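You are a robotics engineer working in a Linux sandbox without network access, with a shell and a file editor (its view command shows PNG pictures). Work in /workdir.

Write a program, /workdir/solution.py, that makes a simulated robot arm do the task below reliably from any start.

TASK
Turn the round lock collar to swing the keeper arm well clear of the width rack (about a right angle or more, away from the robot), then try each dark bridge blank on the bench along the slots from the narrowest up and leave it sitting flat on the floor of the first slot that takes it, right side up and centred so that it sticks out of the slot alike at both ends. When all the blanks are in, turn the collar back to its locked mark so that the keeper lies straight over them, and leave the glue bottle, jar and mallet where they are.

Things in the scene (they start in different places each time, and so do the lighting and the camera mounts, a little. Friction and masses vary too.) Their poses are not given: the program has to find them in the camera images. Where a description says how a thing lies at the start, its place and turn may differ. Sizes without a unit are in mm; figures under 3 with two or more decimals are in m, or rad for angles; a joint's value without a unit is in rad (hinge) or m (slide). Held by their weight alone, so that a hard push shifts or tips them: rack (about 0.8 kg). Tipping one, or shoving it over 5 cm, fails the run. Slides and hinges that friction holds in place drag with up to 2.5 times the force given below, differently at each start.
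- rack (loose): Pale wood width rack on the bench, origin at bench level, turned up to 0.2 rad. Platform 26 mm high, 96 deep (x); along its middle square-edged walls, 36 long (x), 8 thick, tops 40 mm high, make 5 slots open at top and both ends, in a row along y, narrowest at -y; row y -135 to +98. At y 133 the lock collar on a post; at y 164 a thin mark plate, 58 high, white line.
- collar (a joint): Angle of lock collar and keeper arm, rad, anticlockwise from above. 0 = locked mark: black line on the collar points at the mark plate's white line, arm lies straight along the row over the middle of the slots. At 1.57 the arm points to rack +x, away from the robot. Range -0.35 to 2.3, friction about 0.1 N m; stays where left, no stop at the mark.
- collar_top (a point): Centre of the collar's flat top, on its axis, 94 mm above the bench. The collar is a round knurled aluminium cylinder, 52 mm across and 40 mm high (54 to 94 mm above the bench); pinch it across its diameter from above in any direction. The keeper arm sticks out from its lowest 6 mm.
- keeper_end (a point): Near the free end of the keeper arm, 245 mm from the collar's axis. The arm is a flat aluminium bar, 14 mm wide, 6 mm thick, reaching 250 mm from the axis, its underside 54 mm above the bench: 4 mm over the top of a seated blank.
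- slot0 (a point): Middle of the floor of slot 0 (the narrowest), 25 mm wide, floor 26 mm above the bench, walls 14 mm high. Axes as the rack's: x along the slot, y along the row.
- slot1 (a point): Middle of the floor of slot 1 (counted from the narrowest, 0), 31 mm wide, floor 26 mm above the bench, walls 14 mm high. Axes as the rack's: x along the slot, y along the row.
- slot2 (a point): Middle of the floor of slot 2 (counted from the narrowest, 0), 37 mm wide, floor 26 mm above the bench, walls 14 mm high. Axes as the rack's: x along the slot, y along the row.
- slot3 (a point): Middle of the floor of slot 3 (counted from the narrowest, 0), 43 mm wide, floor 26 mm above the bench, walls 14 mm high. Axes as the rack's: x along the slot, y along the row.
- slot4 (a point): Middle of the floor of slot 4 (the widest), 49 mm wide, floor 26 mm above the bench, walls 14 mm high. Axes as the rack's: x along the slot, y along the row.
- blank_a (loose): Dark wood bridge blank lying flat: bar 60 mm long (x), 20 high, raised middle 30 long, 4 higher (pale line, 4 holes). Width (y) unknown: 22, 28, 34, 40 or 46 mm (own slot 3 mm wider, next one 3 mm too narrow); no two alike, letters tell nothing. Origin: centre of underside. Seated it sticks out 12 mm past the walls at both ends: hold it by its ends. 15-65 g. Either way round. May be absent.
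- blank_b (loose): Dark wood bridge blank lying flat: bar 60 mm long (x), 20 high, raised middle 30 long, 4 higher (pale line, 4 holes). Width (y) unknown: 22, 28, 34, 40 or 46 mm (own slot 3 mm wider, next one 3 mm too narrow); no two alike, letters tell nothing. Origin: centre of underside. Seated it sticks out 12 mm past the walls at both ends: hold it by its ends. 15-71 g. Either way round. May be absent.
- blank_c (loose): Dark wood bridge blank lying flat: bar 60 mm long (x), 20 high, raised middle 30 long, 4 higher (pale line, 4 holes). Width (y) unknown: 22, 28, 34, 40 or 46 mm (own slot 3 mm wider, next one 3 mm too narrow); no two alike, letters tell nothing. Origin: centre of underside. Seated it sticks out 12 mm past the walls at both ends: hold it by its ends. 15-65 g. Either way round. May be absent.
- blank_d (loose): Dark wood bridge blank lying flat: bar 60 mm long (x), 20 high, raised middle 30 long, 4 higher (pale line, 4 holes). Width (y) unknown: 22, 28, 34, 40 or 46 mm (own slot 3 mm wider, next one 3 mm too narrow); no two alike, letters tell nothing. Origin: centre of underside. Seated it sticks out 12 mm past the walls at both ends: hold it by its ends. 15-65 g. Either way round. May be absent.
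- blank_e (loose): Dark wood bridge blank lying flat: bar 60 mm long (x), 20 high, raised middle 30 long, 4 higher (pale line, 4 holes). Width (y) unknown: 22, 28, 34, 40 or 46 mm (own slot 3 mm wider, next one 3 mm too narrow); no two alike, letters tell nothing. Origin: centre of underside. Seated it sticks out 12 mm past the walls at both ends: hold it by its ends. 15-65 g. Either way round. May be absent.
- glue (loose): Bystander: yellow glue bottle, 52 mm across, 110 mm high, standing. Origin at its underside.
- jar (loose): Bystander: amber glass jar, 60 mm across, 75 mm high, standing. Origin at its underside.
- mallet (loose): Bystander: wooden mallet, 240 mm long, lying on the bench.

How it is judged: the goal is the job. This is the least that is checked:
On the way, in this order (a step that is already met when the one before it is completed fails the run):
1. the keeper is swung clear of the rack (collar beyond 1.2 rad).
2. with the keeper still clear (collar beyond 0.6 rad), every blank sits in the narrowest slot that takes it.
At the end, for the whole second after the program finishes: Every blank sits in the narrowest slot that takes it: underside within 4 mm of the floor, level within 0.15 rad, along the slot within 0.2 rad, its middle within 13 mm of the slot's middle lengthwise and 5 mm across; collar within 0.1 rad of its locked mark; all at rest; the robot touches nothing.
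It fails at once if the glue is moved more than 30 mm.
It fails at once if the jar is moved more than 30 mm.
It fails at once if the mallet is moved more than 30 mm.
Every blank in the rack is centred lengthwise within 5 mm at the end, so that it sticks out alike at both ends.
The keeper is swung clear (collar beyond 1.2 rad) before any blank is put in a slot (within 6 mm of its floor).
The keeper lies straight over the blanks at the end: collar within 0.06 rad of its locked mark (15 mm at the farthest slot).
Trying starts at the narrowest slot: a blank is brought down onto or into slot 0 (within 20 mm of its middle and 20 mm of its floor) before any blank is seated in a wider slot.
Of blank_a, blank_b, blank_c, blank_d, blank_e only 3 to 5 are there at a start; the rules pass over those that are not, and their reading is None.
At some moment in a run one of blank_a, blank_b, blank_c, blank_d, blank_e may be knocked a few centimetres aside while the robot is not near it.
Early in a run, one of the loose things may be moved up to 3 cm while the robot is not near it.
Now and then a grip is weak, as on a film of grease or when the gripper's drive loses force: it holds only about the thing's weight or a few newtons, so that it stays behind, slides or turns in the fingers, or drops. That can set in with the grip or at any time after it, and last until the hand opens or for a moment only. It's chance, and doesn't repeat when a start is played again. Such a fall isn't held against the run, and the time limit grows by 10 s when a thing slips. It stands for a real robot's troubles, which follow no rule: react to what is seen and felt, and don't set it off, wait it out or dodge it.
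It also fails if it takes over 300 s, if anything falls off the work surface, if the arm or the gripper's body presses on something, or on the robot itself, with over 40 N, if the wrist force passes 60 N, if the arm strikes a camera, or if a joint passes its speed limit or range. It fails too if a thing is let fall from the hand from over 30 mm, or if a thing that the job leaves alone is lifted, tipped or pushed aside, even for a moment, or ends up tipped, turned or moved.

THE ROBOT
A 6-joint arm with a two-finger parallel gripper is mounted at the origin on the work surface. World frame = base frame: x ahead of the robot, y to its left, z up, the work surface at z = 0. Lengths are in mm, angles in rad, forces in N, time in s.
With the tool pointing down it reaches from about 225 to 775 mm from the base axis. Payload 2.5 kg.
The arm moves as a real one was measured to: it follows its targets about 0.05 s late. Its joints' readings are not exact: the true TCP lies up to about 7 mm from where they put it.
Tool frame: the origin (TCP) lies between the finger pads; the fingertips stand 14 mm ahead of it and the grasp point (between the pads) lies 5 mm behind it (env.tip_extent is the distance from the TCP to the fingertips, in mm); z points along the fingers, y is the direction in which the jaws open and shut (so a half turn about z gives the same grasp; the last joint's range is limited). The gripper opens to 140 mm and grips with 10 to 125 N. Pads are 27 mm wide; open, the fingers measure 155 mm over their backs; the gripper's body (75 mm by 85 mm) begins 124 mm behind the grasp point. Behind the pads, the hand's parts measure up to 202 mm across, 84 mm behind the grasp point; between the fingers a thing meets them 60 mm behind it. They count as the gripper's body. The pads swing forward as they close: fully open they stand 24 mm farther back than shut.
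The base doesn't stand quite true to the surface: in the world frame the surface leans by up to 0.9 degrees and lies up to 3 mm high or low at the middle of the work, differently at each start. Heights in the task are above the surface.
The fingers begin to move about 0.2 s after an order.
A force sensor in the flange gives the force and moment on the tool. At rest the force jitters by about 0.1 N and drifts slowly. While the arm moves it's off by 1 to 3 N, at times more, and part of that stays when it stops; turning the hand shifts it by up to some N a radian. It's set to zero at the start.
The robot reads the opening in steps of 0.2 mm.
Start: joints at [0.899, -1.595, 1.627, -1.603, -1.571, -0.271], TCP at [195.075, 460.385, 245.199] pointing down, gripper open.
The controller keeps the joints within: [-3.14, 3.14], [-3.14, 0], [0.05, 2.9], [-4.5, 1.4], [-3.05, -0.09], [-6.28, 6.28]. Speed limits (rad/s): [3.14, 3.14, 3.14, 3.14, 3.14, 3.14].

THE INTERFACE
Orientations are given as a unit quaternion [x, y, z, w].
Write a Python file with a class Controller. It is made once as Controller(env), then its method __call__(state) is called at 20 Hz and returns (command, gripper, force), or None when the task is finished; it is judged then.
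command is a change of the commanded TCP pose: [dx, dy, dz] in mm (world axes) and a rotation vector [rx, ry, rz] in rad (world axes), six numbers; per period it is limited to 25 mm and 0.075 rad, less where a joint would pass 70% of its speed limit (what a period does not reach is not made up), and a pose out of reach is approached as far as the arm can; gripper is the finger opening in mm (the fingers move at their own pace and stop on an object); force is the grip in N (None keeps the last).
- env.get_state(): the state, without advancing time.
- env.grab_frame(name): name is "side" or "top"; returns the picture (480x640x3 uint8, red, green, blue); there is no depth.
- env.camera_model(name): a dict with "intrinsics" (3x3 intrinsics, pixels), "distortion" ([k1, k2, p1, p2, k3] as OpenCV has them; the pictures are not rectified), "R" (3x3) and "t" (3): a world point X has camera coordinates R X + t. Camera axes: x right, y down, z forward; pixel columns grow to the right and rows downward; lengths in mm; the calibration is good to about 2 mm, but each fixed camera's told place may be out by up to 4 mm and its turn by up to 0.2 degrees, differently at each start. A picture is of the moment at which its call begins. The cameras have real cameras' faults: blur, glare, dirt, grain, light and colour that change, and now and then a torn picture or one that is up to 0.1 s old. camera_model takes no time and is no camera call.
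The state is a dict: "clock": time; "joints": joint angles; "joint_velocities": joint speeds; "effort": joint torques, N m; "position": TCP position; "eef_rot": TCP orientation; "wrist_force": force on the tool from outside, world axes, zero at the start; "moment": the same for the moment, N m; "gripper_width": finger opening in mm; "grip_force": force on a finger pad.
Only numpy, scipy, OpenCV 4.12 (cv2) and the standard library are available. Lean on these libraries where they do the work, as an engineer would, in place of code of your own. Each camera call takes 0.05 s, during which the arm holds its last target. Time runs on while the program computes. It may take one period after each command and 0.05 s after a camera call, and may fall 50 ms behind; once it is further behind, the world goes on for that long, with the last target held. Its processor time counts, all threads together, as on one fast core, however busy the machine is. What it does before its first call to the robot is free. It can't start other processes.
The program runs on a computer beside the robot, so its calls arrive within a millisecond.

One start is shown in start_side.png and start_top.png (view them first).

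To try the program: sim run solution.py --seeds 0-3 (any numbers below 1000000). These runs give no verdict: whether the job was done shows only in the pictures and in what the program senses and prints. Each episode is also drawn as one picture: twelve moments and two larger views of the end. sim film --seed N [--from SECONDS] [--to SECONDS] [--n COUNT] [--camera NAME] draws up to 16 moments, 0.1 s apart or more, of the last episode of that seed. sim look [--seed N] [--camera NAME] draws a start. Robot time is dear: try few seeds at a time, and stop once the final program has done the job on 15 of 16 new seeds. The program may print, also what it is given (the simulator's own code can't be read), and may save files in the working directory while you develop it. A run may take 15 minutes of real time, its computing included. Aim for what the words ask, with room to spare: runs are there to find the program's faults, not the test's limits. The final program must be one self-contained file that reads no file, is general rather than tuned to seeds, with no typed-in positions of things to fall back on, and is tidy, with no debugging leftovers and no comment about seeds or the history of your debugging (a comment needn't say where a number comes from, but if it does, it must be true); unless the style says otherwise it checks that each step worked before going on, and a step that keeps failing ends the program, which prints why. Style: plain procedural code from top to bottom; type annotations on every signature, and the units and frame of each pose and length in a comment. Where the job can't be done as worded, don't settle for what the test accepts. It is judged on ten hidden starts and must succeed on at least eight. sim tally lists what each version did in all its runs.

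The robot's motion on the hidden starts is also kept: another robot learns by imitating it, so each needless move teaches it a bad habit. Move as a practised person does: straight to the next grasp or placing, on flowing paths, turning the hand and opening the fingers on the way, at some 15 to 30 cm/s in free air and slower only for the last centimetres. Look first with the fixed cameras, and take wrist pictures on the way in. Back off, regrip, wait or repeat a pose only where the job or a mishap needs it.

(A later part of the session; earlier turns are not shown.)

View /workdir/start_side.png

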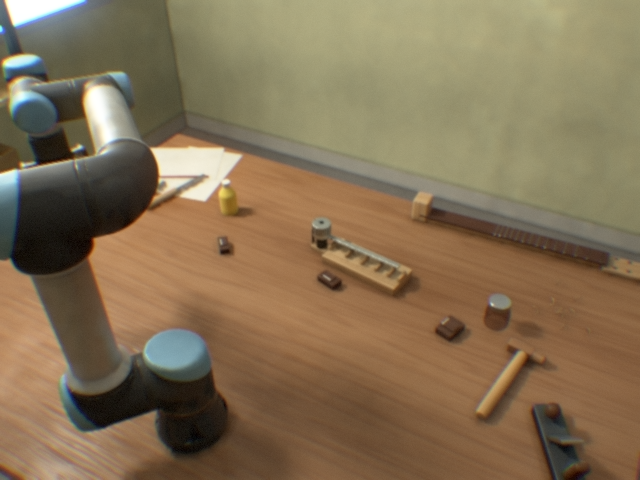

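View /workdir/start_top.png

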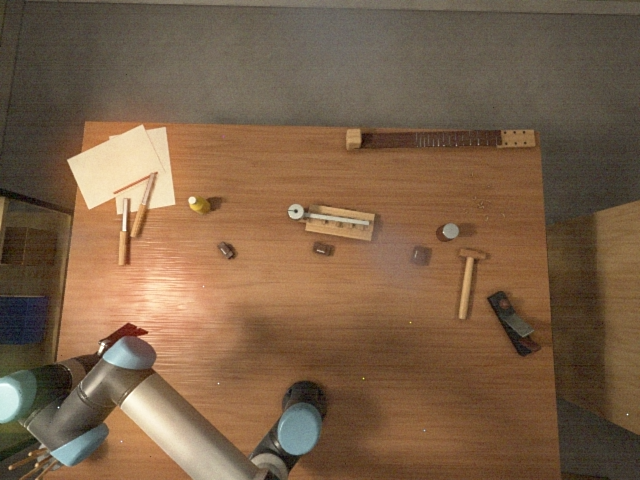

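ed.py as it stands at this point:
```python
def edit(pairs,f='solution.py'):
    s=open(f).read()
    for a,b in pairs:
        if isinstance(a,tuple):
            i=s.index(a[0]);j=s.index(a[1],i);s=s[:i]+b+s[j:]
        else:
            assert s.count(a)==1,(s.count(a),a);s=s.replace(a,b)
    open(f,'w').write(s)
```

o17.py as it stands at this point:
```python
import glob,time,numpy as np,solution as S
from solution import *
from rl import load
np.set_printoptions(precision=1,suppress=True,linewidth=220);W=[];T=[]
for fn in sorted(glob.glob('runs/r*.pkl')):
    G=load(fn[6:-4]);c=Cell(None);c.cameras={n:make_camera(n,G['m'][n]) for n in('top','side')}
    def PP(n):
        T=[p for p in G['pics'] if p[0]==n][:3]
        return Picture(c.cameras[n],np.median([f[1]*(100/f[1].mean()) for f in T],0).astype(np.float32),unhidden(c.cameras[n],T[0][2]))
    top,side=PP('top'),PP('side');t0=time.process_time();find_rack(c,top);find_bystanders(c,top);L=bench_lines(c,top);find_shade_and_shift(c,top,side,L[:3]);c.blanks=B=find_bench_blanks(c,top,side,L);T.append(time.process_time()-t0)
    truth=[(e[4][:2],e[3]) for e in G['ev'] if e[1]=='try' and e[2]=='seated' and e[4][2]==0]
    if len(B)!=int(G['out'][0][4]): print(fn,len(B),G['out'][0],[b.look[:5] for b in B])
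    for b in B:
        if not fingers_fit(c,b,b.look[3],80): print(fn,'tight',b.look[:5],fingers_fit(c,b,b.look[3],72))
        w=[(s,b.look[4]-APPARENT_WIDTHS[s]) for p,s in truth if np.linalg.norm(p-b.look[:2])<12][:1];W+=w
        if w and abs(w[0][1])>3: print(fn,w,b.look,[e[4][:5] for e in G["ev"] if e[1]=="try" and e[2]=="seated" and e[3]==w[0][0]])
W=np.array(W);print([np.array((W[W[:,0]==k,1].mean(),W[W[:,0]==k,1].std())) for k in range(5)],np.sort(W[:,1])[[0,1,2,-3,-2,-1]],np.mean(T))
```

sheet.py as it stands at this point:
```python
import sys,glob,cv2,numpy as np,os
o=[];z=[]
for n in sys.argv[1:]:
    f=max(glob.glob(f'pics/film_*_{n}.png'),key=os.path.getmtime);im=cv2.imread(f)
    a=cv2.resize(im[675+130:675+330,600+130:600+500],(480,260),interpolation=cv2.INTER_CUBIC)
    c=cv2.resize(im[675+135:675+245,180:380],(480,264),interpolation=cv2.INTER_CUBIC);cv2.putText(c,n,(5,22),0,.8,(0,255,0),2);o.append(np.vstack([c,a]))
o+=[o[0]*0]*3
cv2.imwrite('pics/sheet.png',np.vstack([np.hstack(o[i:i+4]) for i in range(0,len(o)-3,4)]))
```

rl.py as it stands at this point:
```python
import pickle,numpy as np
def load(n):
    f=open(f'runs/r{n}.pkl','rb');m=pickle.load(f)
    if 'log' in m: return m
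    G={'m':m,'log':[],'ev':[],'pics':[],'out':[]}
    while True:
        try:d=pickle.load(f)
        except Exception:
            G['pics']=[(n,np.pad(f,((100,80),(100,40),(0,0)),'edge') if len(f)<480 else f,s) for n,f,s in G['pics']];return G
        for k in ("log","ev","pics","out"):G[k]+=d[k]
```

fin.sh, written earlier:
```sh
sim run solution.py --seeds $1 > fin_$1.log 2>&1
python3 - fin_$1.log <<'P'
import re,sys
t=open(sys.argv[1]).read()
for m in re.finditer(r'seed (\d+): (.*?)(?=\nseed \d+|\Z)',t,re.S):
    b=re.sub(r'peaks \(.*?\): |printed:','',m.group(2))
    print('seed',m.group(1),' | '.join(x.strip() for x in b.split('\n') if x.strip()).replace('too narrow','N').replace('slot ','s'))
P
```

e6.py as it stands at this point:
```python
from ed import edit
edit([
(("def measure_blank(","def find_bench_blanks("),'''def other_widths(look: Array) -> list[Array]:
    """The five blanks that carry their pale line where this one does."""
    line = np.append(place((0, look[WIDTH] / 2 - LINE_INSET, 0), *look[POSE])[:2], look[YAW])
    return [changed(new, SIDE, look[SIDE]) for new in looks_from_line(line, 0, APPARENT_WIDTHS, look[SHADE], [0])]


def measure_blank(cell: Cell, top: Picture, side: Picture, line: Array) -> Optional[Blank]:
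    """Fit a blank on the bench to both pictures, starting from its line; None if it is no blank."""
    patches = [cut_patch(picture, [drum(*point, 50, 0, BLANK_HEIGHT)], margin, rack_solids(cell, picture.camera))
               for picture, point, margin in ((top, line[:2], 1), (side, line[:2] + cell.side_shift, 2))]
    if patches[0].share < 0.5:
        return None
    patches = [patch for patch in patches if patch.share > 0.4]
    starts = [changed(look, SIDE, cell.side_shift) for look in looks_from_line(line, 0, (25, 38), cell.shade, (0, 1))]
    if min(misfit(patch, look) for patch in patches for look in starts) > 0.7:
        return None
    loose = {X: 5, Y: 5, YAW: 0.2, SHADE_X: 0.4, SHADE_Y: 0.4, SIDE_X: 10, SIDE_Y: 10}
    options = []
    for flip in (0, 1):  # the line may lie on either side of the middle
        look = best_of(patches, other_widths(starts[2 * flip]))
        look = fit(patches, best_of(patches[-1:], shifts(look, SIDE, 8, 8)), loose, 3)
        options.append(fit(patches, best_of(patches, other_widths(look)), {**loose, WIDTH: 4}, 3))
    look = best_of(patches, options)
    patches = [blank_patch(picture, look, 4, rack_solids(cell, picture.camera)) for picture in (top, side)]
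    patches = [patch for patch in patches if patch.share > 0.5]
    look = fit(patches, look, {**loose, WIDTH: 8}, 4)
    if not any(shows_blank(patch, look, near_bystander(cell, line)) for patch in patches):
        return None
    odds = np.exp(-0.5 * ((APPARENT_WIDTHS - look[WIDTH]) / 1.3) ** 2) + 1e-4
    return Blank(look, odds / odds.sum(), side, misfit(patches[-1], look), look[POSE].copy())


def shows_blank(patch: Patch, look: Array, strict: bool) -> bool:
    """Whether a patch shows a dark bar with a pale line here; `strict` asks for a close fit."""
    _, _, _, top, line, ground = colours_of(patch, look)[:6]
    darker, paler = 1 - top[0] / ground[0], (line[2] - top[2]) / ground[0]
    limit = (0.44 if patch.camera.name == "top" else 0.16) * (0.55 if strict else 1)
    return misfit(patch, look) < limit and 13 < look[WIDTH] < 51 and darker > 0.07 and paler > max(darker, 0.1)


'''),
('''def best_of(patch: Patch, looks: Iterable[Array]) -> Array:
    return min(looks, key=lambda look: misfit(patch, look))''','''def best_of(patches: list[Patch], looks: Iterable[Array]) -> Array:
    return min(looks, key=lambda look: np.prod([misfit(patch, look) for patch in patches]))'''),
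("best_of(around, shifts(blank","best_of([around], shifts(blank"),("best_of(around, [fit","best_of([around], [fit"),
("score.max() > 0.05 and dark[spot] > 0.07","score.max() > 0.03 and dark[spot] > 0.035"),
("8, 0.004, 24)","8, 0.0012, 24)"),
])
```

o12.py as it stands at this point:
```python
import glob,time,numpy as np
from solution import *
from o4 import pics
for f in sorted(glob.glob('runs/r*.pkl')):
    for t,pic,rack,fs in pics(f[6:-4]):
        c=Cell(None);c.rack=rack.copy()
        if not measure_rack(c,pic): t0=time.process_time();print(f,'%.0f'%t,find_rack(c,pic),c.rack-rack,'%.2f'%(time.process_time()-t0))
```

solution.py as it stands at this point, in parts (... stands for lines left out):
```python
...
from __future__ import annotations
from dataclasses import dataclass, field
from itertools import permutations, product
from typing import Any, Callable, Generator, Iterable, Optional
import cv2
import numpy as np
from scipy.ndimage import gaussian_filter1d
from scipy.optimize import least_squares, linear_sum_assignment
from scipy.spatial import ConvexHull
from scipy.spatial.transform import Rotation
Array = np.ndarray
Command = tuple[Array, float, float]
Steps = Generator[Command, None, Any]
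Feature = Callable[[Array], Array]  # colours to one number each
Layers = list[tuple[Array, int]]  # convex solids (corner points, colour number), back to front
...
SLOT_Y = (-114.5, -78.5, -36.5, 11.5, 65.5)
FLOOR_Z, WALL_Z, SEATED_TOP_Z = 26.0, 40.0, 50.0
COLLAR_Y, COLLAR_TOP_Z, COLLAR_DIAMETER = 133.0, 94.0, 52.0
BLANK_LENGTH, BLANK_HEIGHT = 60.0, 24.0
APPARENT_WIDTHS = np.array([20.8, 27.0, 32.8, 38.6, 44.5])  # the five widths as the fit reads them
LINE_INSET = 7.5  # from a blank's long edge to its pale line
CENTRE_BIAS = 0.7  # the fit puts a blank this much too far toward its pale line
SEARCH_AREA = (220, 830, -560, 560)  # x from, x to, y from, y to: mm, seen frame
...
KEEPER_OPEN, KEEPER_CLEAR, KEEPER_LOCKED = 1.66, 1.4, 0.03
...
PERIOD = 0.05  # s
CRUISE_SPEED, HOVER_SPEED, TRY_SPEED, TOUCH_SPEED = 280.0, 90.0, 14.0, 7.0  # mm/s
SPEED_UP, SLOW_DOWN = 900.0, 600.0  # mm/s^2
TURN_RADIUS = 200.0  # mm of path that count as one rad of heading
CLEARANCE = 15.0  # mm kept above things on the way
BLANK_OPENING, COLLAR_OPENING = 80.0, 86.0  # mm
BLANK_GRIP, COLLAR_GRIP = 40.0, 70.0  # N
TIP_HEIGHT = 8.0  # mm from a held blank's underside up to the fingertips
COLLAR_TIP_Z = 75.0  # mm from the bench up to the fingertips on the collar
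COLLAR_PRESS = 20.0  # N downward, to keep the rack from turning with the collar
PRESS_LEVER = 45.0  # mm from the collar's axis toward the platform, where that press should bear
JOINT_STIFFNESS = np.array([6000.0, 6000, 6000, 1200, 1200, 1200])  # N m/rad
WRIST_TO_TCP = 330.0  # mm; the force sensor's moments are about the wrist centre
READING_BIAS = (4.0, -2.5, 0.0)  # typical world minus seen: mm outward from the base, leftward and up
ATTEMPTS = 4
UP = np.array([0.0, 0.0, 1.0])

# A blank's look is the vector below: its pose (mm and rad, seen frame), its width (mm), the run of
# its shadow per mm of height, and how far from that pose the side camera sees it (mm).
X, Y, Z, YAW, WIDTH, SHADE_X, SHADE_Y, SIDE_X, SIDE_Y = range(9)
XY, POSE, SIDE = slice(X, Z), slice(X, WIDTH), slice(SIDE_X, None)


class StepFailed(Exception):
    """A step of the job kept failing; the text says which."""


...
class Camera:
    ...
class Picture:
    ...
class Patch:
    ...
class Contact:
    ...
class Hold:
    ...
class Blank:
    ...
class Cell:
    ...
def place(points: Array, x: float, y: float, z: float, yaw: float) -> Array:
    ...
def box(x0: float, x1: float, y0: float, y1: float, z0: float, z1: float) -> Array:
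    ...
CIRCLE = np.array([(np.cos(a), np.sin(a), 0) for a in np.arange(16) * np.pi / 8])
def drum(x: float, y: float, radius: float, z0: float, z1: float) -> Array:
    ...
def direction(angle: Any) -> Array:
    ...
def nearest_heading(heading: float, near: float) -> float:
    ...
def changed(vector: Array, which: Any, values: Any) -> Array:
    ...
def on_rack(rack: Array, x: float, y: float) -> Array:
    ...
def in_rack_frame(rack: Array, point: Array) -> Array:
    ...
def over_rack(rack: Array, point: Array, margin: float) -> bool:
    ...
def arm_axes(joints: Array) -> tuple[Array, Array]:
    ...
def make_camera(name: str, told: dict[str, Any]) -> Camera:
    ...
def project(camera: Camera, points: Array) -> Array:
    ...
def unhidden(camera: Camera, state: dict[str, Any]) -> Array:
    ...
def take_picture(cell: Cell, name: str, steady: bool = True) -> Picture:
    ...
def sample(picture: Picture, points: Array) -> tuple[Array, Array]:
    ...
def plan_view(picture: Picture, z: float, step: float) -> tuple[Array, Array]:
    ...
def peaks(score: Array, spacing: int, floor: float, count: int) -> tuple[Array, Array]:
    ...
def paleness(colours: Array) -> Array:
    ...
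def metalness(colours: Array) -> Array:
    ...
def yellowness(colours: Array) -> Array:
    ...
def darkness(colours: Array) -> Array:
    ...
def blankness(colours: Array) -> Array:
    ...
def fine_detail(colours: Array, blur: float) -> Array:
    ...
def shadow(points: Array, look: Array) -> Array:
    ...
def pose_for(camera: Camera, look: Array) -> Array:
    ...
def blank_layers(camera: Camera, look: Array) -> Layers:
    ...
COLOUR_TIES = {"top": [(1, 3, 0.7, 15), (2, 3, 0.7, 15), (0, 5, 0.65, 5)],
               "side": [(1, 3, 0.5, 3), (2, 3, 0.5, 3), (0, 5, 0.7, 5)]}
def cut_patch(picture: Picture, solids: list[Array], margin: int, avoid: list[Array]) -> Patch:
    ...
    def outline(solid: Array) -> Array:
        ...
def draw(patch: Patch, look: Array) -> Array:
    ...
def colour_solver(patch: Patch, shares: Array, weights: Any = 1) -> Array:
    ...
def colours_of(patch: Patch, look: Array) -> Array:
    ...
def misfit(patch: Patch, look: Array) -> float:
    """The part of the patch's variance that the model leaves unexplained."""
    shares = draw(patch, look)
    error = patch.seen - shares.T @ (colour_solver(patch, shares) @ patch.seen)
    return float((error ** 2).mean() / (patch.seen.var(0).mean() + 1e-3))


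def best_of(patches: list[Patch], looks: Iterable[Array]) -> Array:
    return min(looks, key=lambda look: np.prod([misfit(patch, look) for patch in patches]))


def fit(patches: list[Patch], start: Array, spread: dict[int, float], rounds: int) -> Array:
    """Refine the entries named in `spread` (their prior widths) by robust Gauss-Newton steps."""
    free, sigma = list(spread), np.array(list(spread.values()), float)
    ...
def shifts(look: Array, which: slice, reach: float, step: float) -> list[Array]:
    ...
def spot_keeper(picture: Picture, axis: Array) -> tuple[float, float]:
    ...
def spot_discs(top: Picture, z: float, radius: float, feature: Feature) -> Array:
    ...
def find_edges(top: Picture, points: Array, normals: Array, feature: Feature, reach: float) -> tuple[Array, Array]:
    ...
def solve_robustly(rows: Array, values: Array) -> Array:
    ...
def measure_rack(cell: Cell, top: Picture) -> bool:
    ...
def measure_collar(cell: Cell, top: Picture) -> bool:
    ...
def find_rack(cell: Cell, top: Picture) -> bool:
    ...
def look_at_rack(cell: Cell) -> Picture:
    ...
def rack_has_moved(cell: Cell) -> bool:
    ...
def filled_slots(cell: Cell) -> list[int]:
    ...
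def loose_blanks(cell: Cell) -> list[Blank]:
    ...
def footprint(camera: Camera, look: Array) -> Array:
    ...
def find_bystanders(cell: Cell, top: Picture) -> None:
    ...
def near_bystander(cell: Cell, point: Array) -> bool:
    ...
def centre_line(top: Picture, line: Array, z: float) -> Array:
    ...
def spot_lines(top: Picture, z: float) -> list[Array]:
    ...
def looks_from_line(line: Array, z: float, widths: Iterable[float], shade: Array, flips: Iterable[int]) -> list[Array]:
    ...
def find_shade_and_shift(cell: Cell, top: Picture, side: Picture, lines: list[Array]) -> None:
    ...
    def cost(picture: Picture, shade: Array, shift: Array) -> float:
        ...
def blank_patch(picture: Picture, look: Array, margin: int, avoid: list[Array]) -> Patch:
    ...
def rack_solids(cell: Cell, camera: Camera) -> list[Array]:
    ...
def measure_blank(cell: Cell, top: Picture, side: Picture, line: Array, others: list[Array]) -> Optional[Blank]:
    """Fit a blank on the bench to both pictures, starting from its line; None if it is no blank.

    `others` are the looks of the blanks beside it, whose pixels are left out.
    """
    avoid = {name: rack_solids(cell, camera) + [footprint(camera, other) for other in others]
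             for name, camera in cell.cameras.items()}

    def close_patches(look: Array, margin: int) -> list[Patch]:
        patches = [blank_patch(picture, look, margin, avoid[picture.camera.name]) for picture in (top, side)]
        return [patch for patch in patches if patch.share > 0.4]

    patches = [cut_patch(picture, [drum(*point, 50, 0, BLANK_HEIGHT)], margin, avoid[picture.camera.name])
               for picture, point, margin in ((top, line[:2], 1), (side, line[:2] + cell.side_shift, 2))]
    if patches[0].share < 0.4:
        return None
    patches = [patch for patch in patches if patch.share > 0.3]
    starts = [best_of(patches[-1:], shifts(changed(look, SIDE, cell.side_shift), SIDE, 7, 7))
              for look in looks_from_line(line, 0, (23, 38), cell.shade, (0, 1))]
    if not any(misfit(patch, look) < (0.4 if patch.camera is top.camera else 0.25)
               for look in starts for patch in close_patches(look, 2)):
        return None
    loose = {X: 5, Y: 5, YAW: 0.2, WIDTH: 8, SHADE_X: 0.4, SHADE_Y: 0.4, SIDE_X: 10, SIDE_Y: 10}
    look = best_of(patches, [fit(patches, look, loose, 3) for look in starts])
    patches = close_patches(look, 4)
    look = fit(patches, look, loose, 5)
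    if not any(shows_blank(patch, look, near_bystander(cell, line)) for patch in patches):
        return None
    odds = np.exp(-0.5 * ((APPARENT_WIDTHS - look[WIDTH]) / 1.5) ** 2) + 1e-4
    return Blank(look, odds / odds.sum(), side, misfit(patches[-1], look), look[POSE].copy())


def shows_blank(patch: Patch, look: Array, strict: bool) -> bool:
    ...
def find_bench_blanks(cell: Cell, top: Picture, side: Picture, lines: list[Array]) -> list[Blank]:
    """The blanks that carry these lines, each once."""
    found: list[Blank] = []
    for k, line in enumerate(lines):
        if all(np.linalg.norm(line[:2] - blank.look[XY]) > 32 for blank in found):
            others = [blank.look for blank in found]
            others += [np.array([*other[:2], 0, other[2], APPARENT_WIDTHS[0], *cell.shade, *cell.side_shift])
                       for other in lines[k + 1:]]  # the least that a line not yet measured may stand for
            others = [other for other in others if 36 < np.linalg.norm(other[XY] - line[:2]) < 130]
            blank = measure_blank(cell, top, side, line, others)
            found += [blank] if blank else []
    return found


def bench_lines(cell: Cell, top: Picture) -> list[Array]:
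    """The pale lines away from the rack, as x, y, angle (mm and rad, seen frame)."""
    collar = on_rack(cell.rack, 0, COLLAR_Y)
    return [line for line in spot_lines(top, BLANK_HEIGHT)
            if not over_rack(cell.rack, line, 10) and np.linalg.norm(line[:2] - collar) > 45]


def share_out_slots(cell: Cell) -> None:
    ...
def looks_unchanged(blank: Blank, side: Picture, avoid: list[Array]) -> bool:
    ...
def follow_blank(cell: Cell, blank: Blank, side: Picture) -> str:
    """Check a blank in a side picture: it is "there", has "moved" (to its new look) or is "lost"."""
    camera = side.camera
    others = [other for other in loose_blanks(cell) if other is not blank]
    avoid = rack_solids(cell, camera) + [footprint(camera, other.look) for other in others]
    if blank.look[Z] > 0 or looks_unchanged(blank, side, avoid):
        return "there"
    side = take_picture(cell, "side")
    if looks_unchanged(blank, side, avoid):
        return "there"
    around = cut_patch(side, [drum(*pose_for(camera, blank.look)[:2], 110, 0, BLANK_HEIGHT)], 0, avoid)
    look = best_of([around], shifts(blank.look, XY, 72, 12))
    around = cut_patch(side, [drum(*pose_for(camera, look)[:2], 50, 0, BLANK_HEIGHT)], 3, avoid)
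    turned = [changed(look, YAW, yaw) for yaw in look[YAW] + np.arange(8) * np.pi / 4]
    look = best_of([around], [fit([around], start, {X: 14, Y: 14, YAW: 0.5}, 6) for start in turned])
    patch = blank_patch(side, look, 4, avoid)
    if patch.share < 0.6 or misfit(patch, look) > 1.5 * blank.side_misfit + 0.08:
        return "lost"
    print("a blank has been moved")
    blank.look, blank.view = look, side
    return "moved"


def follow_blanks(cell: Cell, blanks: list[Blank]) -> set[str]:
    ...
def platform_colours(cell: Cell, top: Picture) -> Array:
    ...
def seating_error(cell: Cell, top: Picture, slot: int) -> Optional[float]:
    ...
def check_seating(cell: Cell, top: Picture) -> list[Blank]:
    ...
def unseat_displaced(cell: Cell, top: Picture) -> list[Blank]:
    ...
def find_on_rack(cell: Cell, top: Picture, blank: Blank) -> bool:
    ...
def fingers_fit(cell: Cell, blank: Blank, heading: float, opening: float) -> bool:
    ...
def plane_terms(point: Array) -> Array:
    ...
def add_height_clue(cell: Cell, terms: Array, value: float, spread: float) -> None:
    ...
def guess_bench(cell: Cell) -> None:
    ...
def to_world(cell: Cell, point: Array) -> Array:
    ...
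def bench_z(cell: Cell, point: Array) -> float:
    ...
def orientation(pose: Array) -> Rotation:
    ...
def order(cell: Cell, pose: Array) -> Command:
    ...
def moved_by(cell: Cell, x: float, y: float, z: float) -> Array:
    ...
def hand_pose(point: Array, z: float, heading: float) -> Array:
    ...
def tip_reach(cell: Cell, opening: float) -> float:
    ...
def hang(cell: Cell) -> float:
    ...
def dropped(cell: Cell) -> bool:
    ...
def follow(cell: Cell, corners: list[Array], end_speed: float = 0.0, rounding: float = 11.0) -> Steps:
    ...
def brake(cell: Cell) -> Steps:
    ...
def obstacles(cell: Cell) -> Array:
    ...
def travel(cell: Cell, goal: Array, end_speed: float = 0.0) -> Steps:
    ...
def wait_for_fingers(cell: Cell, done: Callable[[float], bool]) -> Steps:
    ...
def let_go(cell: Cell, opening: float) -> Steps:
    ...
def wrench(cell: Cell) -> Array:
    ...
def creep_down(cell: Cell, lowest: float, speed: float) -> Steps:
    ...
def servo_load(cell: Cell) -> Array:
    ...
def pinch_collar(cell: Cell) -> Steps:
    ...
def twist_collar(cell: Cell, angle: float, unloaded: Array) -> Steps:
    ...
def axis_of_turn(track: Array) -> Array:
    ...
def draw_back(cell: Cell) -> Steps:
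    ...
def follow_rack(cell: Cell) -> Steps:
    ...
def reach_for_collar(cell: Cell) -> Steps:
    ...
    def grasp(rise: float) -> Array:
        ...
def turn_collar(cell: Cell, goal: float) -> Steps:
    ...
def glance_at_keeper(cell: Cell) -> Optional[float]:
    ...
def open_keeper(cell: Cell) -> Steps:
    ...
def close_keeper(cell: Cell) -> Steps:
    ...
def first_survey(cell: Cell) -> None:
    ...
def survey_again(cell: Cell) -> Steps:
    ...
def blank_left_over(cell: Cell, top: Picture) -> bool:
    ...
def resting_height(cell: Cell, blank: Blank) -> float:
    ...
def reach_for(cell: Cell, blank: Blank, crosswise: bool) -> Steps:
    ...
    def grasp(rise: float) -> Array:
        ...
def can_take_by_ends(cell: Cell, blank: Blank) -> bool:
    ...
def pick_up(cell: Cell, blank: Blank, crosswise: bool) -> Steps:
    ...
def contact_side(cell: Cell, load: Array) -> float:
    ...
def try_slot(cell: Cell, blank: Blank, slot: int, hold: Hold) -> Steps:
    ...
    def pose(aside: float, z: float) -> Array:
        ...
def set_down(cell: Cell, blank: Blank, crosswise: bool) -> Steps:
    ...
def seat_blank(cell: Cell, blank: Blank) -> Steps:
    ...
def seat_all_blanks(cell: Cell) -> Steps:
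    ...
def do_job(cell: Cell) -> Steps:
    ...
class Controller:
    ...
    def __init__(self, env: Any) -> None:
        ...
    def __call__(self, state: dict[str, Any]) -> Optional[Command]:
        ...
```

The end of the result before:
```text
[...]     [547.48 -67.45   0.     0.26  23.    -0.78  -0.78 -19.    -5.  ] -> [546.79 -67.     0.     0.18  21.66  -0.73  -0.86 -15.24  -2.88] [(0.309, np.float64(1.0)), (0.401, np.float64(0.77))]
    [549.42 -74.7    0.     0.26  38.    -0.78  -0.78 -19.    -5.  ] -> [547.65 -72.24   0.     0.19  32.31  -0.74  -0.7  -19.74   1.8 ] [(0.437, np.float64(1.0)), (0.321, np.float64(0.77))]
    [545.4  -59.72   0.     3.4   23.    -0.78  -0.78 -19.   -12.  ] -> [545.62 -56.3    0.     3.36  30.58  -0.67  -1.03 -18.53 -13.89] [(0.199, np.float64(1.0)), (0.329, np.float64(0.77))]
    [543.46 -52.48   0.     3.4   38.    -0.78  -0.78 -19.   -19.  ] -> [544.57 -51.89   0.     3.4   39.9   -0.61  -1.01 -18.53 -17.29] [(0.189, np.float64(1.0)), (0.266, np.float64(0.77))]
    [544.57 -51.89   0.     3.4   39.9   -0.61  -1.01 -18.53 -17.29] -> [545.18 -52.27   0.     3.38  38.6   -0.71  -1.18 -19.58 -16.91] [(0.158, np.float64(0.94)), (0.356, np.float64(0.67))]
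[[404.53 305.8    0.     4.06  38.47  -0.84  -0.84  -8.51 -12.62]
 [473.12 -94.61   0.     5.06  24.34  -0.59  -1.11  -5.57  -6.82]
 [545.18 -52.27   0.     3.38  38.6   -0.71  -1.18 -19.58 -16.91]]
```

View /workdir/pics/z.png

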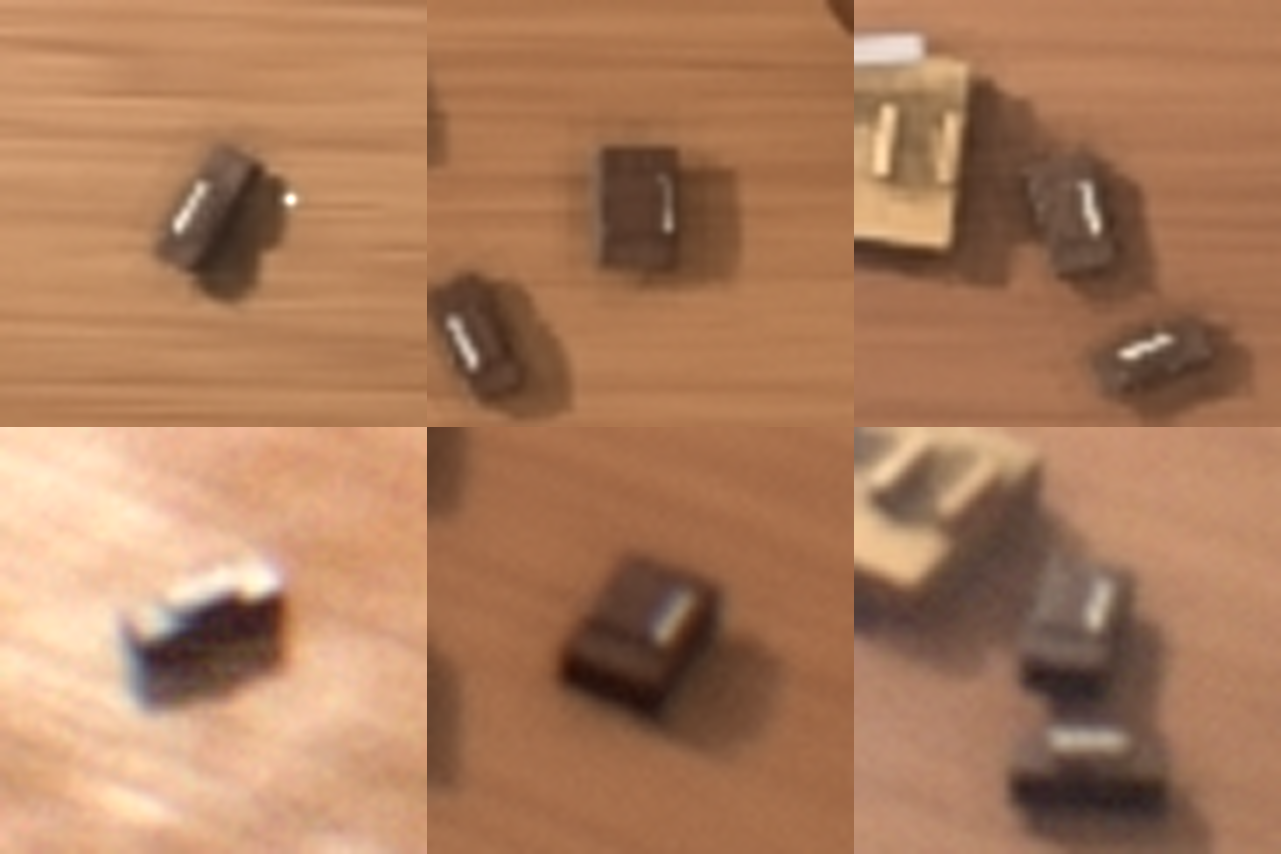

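```bash
cd /workdir && export OMP_NUM_THREADS=1 OPENBLAS_NUM_THREADS=1; cat > e13.py <<'E'
from ed import edit
edit([
(('    """The blanks that carry these lines, each once."""',"def bench_lines"),'''    """The blanks that carry these lines, each once. A second pass redoes those with a close neighbour."""
    found: dict[int, Blank] = {}
    for second_pass, (k, line) in product((False, True), enumerate(lines)):
        others = [blank.look for j, blank in found.items() if j != k]
        nearest = min((np.linalg.norm(other[XY] - line[:2]) for other in others), default=np.inf)
        if nearest > 32 and (nearest < 90 or not second_pass):
            beside = [other for other in others if np.linalg.norm(other[XY] - line[:2]) < 130]
            blank = measure_blank(cell, top, side, line, beside)
            if blank:
                found[k] = blank
    return list(found.values())


'''),
("    look = best_of(patches, [fit(patches, look, loose, 3) for look in starts])\n",
'''    look = min((fit(patches, look, loose, 3) for look in starts),  # a wrong fit tends to need an odd shadow
               key=lambda look: joint_misfit(patches, look) * (1 + np.sum((look[SHADE] - cell.shade) ** 2)))
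'''),
('''def best_of(patches: list[Patch], looks: Iterable[Array]) -> Array:
    return min(looks, key=lambda look: np.prod([misfit(patch, look) for patch in patches]))''',
'''def joint_misfit(patches: list[Patch], look: Array) -> float:
    return float(np.prod([misfit(patch, look) for patch in patches]))


def best_of(patch: Patch, looks: Iterable[Array]) -> Array:
    return min(looks, key=lambda look: misfit(patch, look))'''),
("best_of([around], shifts(blank","best_of(around, shifts(blank"),("best_of([around], [fit","best_of(around, [fit"),("best_of(patches[-1:],","best_of(patches[-1],"),
("XY, POSE, SIDE = slice(X, Z), slice(X, WIDTH), slice(SIDE_X, None)","XY, POSE, SHADE, SIDE = slice(X, Z), slice(X, WIDTH), slice(SHADE_X, SIDE_X), slice(SIDE_X, None)"),
('''    odds = np.exp(-0.5 * ((APPARENT_WIDTHS - look[WIDTH]) / 1.5) ** 2) + 1e-4
    return Blank(look, odds / odds.sum(), side, misfit(patches[-1], look), look[POSE].copy())''',
'''    side_misfit = misfit(patches[-1], look)
    doubt = 1.5 + 8 * max(side_misfit - 0.07, 0)  # mm
    odds = np.exp(-0.5 * ((APPARENT_WIDTHS - look[WIDTH]) / doubt) ** 2) + 1e-4
    return Blank(look, odds / odds.sum(), side, side_misfit, look[POSE].copy())'''),
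])
E
python3 e13.py; python3 o17.py | cut -c1-200; python3 o16.py solution | cut -c1-200
```

```text
runs/r11.pkl [(2, np.float64(-3.03341823882014))] [ 425.5 -181.3    0.     2.7   29.8   -0.4   -1.2    4.2    1.3] [array([ 425.5, -181.1,    0. ,    2.7,   30.2])]
runs/r112.pkl 5 0.0 3 blanks on the bench [array([ 424.4, -175.1,    0. ,    4.4,   22.9]), array([479.7, -60.8,   0. ,   2.1,  42.2]), array([ 476.3, -214.4,    0. ,    0.9,   28.2]), array([476.7, 1
runs/r18.pkl [(1, np.float64(4.676873251894921))] [ 564.6 -134.4    0.     0.1   31.7   -0.5   -1.1    2.2    5.3] [array([ 564.4, -133.6,    0. ,    0.1,   29.5])]
runs/r33.pkl [(3, np.float64(3.9928155438543342))] [ 351.3 -366.6    0.     5.4   42.6    0.1   -1.1   -3.1   -2. ] [array([ 351.4, -366.4,    0. ,    5.4,   42.3])]
runs/r42.pkl [(1, np.float64(-3.248241683425455))] [ 311.1 -364.3    0.     2.    23.8   -0.7   -1.     2.7    2.9] [array([ 311.8, -363.6,    0. ,    2. ,   25.5])]
runs/r57.pkl [(1, np.float64(-4.036538069158944))] [471.7 202.7   0.    2.9  23.   -0.4  -1.2   3.    0.8] [array([471.7, 202.7,   0. ,   2.9,  23. ])]
[array([0. , 1.3]), array([-0.3,  1.7]), array([-0.1,  1.5]), array([-0.2,  1.3]), array([0. , 1.2])] [-4.  -3.2 -3.   2.9  4.   4.7] 3.8253062791914907
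runs/r11.pkl 0 gap 8 [ 425.5 -181.1    0.     2.7   30.2] [[395.9, -200.5, 2.6]] []
runs/r11.pkl 1 gap 8 [ 395.1 -207.     0.     5.8   22.6] [[395.9, -200.5, 2.6]] []
runs/r39.pkl 0 gap 14 [ 406.3 -254.1    0.     3.8   38.9] [[454.1, -288.6, 0.7]] [array([ 450.4, -283.1,    0. ,    3.8,   29.5])]
runs/r55.pkl 0 gap 25 [545.9 -52.4   0.    3.4  37.9] [[469.5, -15.1, 1.9], [546.4, -63.7, 0.2]] [array([466.6, -16.3,   0. ,   5.1,  21.3]), array([545.9, -55.9,   0. ,   3.4,  30.9])]
runs/r55.pkl 0 gap 14 [545.9 -52.4   0.    3.4  37.9] [[587.8, -109.3, 1.9], [546.1, -64.2, 0.2]] [array([ 589.3, -109.7,    0. ,    2. ,   18.8]), array([545.9, -55.9,   0. ,   3.4,  30.9])]
48 missed 2 dw [0.7 0.8 0.9 0.9 1.  1.2 7.  7. ] lat [0.5 0.5 0.6 0.6 0.6 0.7 3.4 3.4]
48 missed 1 dw [2.6 2.7 2.9 4.3 4.6 4.7 4.8 5.2] lat [2.1 2.1 2.2 2.3 2.3 2.5 2.6 4.1]
1.141445149218751
```

```bash
cd /workdir && awk 'length>120{print FNR": "length}' solution.py; grep -n -A4 "^def seating_error" solution.py; bash fin.sh 105,112
```

```text
802:def seating_error(cell: Cell, top: Picture, slot: int) -> Optional[float]:
803-    """How far (mm, rack x) the blank in a slot is off centre: inf if it is gone, None if it is hidden.
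804-
805-    Both its ends must show dark wood and the platform beyond them none. The distance goes by the far end's edge.
806-    """
seed 105 ran (68.27 s, 1.62 s of it while the program computed) | {'wrist_N': 21.41, 'joint_speed': 0.39} | 4 blanks on the bench | s0: seated | s1: seated | s2: seated | s3: N | s4: seated | a blank seems to be out of place | the blank in s4 is not where it should be | s4: seated | done: slots [0, 1, 2, 4] filled, collar at -0.001 rad
seed 112 ran (50.68 s, 1.38 s of it while the program computed) | {'wrist_N': 21.73, 'joint_speed': 0.44} | 5 blanks on the bench | s0: seated | s1: seated | s2: seated | s3: seated | s4: seated | done: slots [0, 1, 2, 3, 4] filled, collar at 0.000 rad
```

```bash
cd /workdir && bash fin.sh 200-207; python3 sheet.py 105 112 $(seq 200 207); cp pics/sheet.png pics/sheet2.png
```

View /workdir/pics/sheet2.png

```text
seed 200 ran (39.14 s, 1.19 s of it while the program computed) | {'wrist_N': 21.56, 'joint_speed': 0.39} | 3 blanks on the bench | the rack has been moved | s0: seated | s1: seated | s2: seated | done: slots [0, 1, 2] filled, collar at -0.007 rad
seed 201 ran (41.27 s, 0.57 s of it while the program computed) | {'wrist_N': 21.59, 'joint_speed': 0.39} | 3 blanks on the bench | s0: seated | s1: N | s2: N | s3: seated | s1: N | s2: N | s4: seated | done: slots [0, 3, 4] filled, collar at 0.004 rad
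seed 202 ran (49.83 s, 1.62 s of it while the program computed) | {'wrist_N': 21.57, 'joint_speed': 0.39} | 5 blanks on the bench | s0: seated | s1: seated | s2: seated | s3: seated | s4: seated | done: slots [0, 1, 2, 3, 4] filled, collar at 0.001 rad
seed 203 ran (43.9 s, 1.2 s of it while the program computed) | {'wrist_N': 21.16, 'joint_speed': 0.39} | 3 blanks on the bench | s0: N | s1: N | s2: seated | a blank has been moved | s0: N | s1: N | s3: seated | s0: N | s1: N | s4: seated | done: slots [2, 3, 4] filled, collar at 0.001 rad
seed 204 ran (45.56 s, 1.06 s of it while the program computed) | {'wrist_N': 21.1, 'joint_speed': 0.39} | 4 blanks on the bench | s0: seated | s1: seated | s2: N | s3: seated | a blank has been moved | s2: N | s4: seated | done: slots [0, 1, 3, 4] filled, collar at -0.004 rad
seed 205 ran (44.45 s, 1.1 s of it while the program computed) | {'wrist_N': 21.79, 'joint_speed': 0.4} | 3 blanks on the bench | s0: slipped | a blank has been moved | s0: seated | s1: seated | s2: seated | done: slots [0, 1, 2] filled, collar at -0.002 rad
seed 206 ran (46.18 s, 1.18 s of it while the program computed) | {'wrist_N': 21.53, 'joint_speed': 0.4} | 4 blanks on the bench | s0: seated | s1: seated | s2: N | s3: seated | s2: N | s4: seated | done: slots [0, 1, 3, 4] filled, collar at -0.000 rad
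seed 207 ran (63.02 s, 2.22 s of it while the program computed) | {'wrist_N': 21.9, 'joint_speed': 0.44} | 3 blanks on the bench | s0: N | s1: seated | s0: slipped | s0: N | s2: slipped | a blank has been moved | a blank has been moved | a blank has been moved | a blank has been moved | s2: seated | s0: N | s3: N | s4: seated | done: slots [1, 2, 4] filled, collar at 0.001 rad
```

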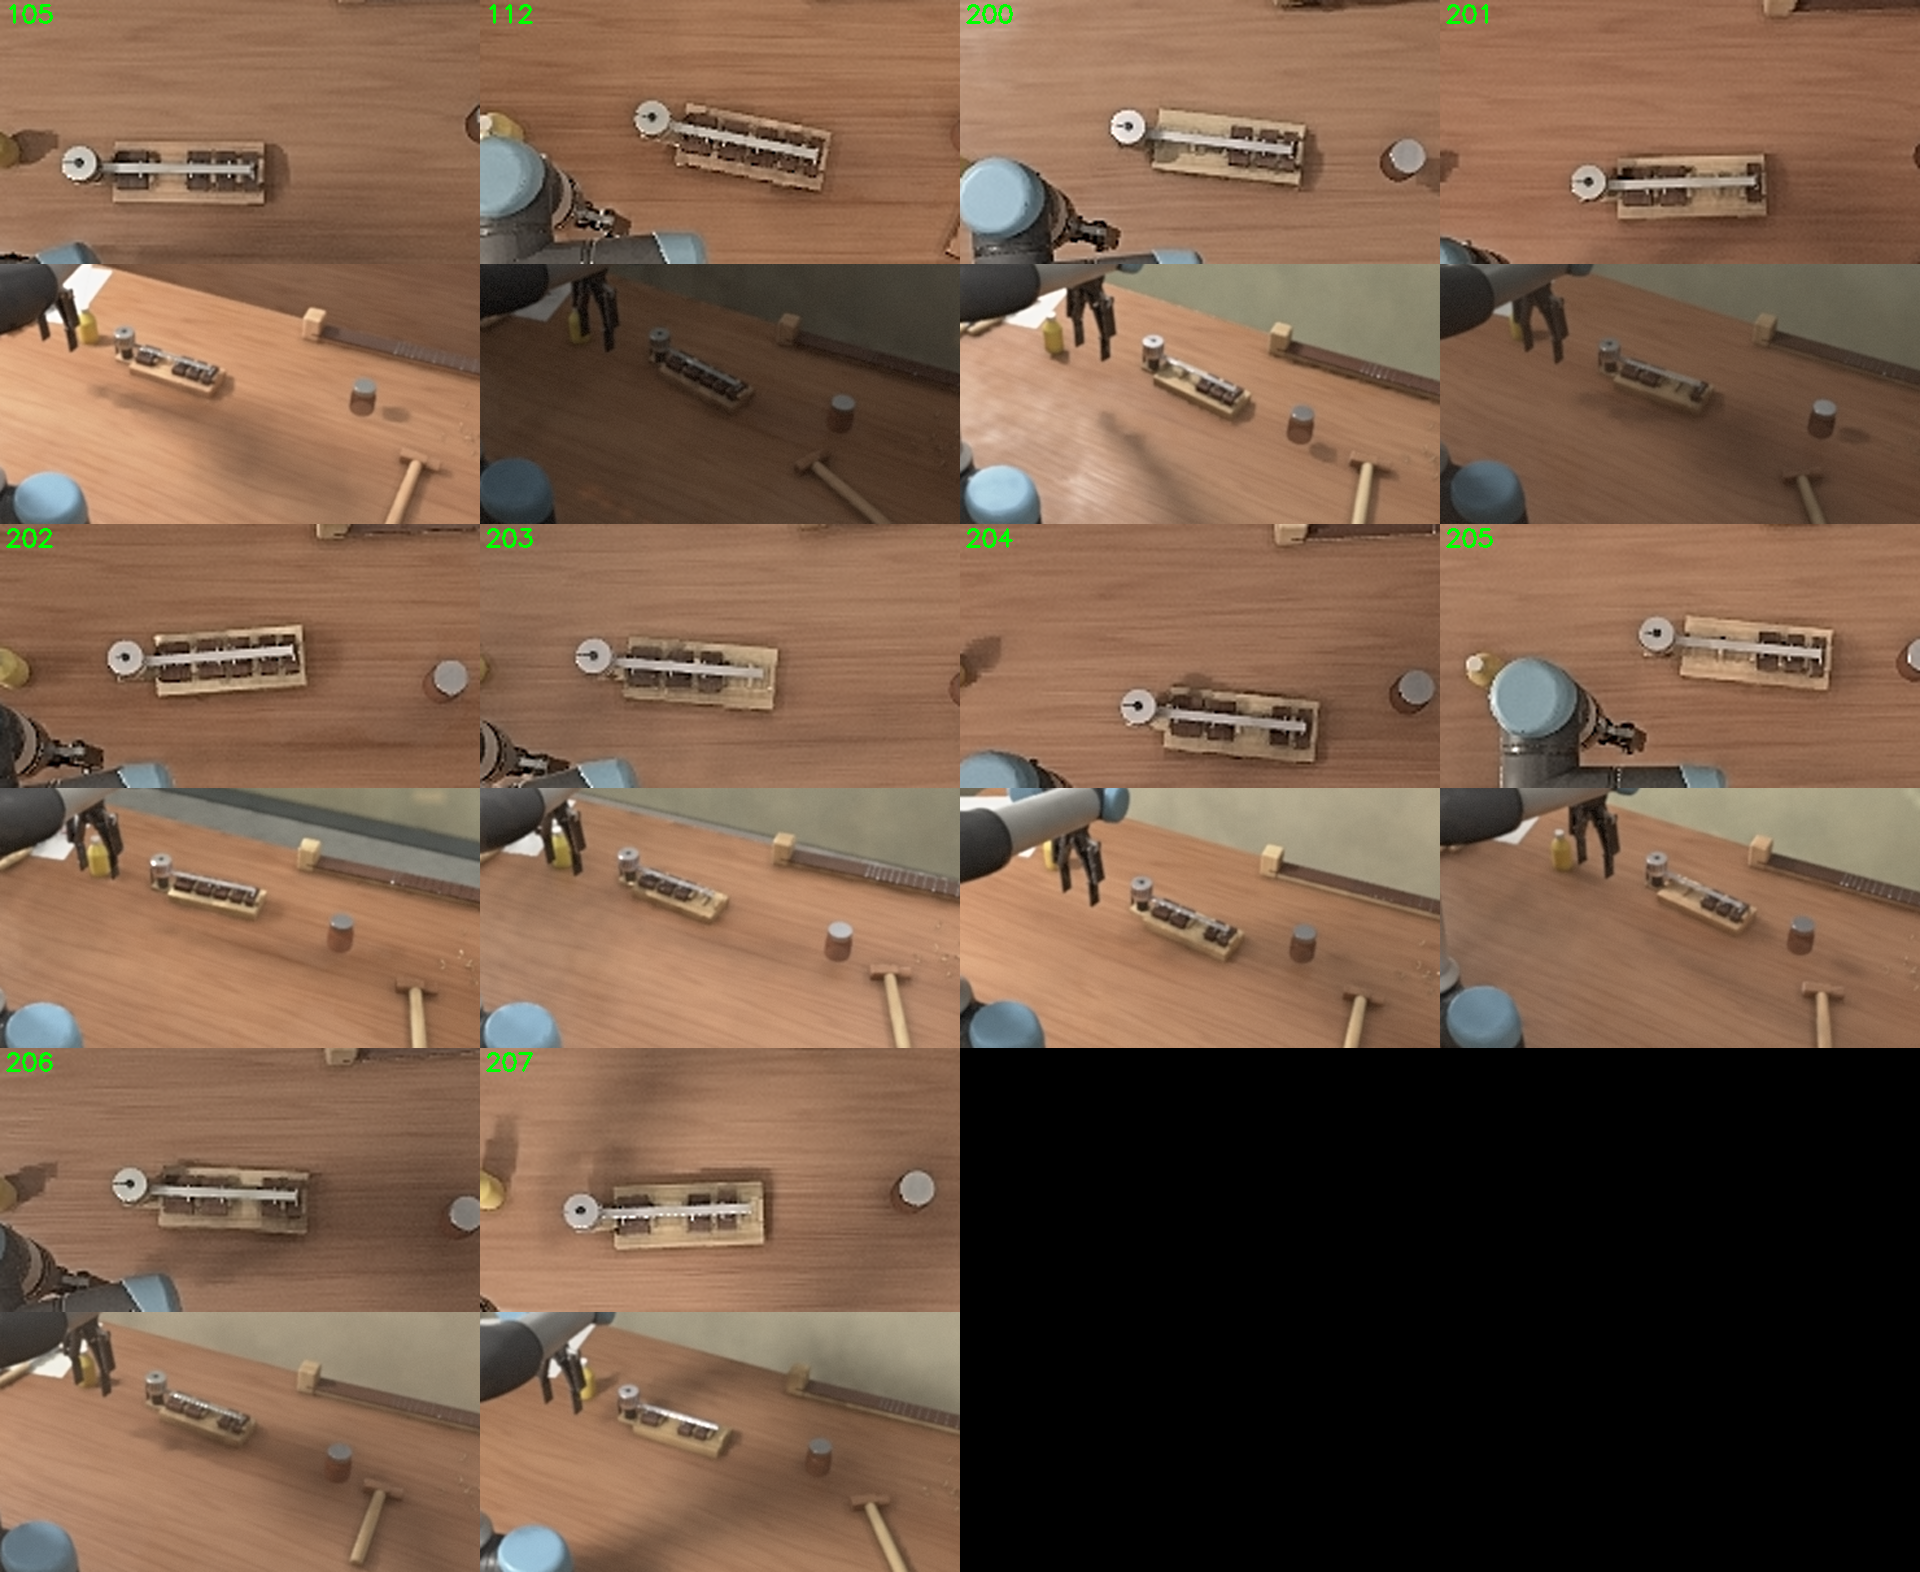

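```bash
cd /workdir && sim film --seed 207 --from 33 --to 48 --n 16 --camera side
```

```text
picture: /workdir/pics/part_2_207.png
```

View /workdir/pics/part_2_207.png

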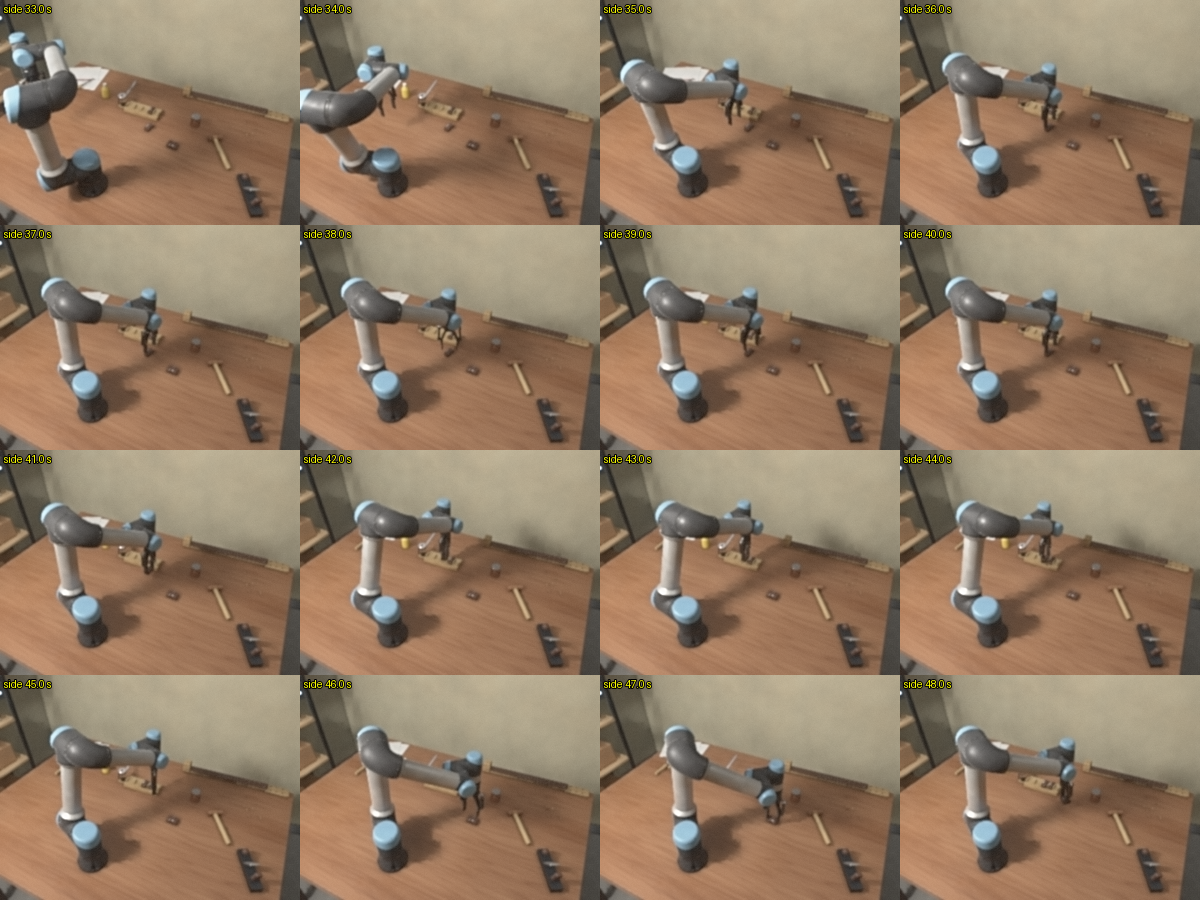

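```bash
cd /workdir && export OMP_NUM_THREADS=1 OPENBLAS_NUM_THREADS=1; cat > o18.py <<'E'
import glob,numpy as np,solution as S,builtins
from solution import *
from rl import load
np.set_printoptions(precision=2,suppress=True,linewidth=220)
S.print=lambda *a:None;lu=S.looks_unchanged;S.looks_unchanged=lambda *a:False;R=[]
for f in sorted(glob.glob('runs/r*.pkl')):
    G=load(f[6:-4]);cam=make_camera('side',G['m']['side']);T=[p for p in G['pics'] if p[0]=='side']
    P=lambda fr:Picture(cam,np.median([f[1]*(100/f[1].mean()) for f in fr],0).astype(np.float32),unhidden(cam,fr[0][2]))
    ref=P(T[:3]);E=[e for e in G['ev'] if e[1]=='fblank'];first=[e[3] for e in E if e[0]==E[0][0] and e[2]=='there']
    for e in E:
        fr=[p for p in T if abs(p[2]['clock']-e[0])<1e-6][-1:]
        if not fr or not any(np.allclose(l,e[3]) for l in first) or e[2]!='there' or np.linalg.norm(fr[0][2]['position'][:2]-e[3][:2])>25: continue
        pic=P(fr);S.take_picture=lambda *a:pic;c=Cell(None);c.rack=[r[3] for r in G['ev'] if r[1]=='refit' and r[0]<=e[0]][-1];c.side_shift=e[3][7:]
        av=rack_solids(c,cam);c.blanks=[Blank(l.copy(),None,ref,0,None) for l in first if not np.allclose(l,e[3])]
        b=Blank(e[3].copy(),None,ref,misfit(blank_patch(ref,e[3],4,av),e[3]),None);sh=cut_patch(pic,[footprint(cam,b.look)],1,av).share;r=follow_blank(c,b,pic)
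        R.append((int(f[6:-4]),sh,r=='moved',np.linalg.norm(b.look[:2]-e[3][:2]),abs(nearest_heading(b.look[3]-e[3][3],0)),blank_patch(pic,b.look,4,av).share))
R=np.array(R);M=R[R[:,2]==1];print(len(R),len(M),np.percentile(R[:,1],[0,5,25,50]));print(M[(M[:,3]>3.5)|(M[:,4]>.15)])
E
python3 o18.py
```

```text
160 148 [0.28 0.57 0.74 0.89]
[[16.    0.87  1.   15.65  0.07  0.92]
 [24.    1.    1.    5.79  0.18  1.  ]
 [36.    0.63  1.   17.78  1.54  0.83]
 [38.    0.74  1.   11.81  0.02  0.83]
 [46.    0.61  1.    6.63  0.23  0.8 ]
 [55.    1.    1.   16.61  0.09  0.95]
 [55.    0.74  1.    2.6   0.32  0.8 ]
 [55.    1.    1.   16.81  0.08  0.94]
 [57.    0.91  1.    3.99  0.03  0.91]
 [57.    0.93  1.   13.63  0.16  0.96]
 [57.    0.52  1.   23.42  0.28  0.75]
 [57.    0.9   1.   12.56  0.14  0.94]]
```

```bash
cd /workdir && export OMP_NUM_THREADS=1 OPENBLAS_NUM_THREADS=1; python3 - <<'E'
s=open('o18.py').read()
s=s.replace("e[3][:2])>25: continue","e[3][:2])<90: continue")
s=s.replace("b=Blank(e[3].copy(),","d=direction(rng.uniform(0,7))*rng.uniform(15,45);b=Blank(e[3]+(*d,0,rng.normal()*.3,0,0,0,0,0),").replace("R=[]","R=[];rng=np.random.default_rng(0)")
s=s.replace("footprint(cam,b.look)],1,av).share","footprint(cam,e[3])],1,av).share").replace("blank_patch(pic,b.look,4,av).share))","blank_patch(pic,b.look,4,av).share,np.linalg.norm(fr[0][2]['position'][:2]-e[3][:2]),cut_patch(Picture(tc,pic.image,unhidden(tc,fr[0][2])),[drum(*e[3][:2],50,0,24)],1,[]).share))").replace(";T=[p",";tc=make_camera('top',G['m']['top']);T=[p")
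s+="print(np.mean(R[:,-1]>.8),np.mean(R[:,-1]>.5))\n"
open('o19.py','w').write(s)
E
python3 o19.py
```

```text
458 417 [0.   0.23 1.   1.  ]
[[ 12.     1.     1.    21.98   0.05   1.   260.45   0.32]
 [ 12.     1.     1.    23.9    0.38   1.   186.48   0.  ]
 [ 16.     1.     1.    38.13   0.05   1.   254.21   1.  ]
 [ 20.     1.     1.     9.47   0.3    1.   273.01   1.  ]
 [ 22.     1.     1.     4.     0.07   1.   492.74   1.  ]
 [ 34.     1.     1.     4.43   0.09   1.   245.52   0.02]
 [ 38.     1.     1.    27.66   0.01   1.   324.72   1.  ]
 [ 38.     1.     1.    30.53   0.05   1.   271.92   1.  ]
 [ 53.     1.     1.     4.5    0.01   1.   245.68   0.  ]
 [ 53.     1.     1.    13.14   1.52   1.   241.73   1.  ]
 [ 55.     1.     1.    23.46   0.     1.   212.08   1.  ]
 [ 55.     1.     1.    30.69   0.09   0.88 319.95   1.  ]
 [ 55.     0.99   1.    23.41   0.01   0.91 412.27   1.  ]
 [ 55.     1.     1.    23.5    0.01   1.   338.99   1.  ]
 [ 57.     0.95   1.    15.28   0.09   0.84 400.55   1.  ]]
0.6703056768558951 0.7707423580786026
```

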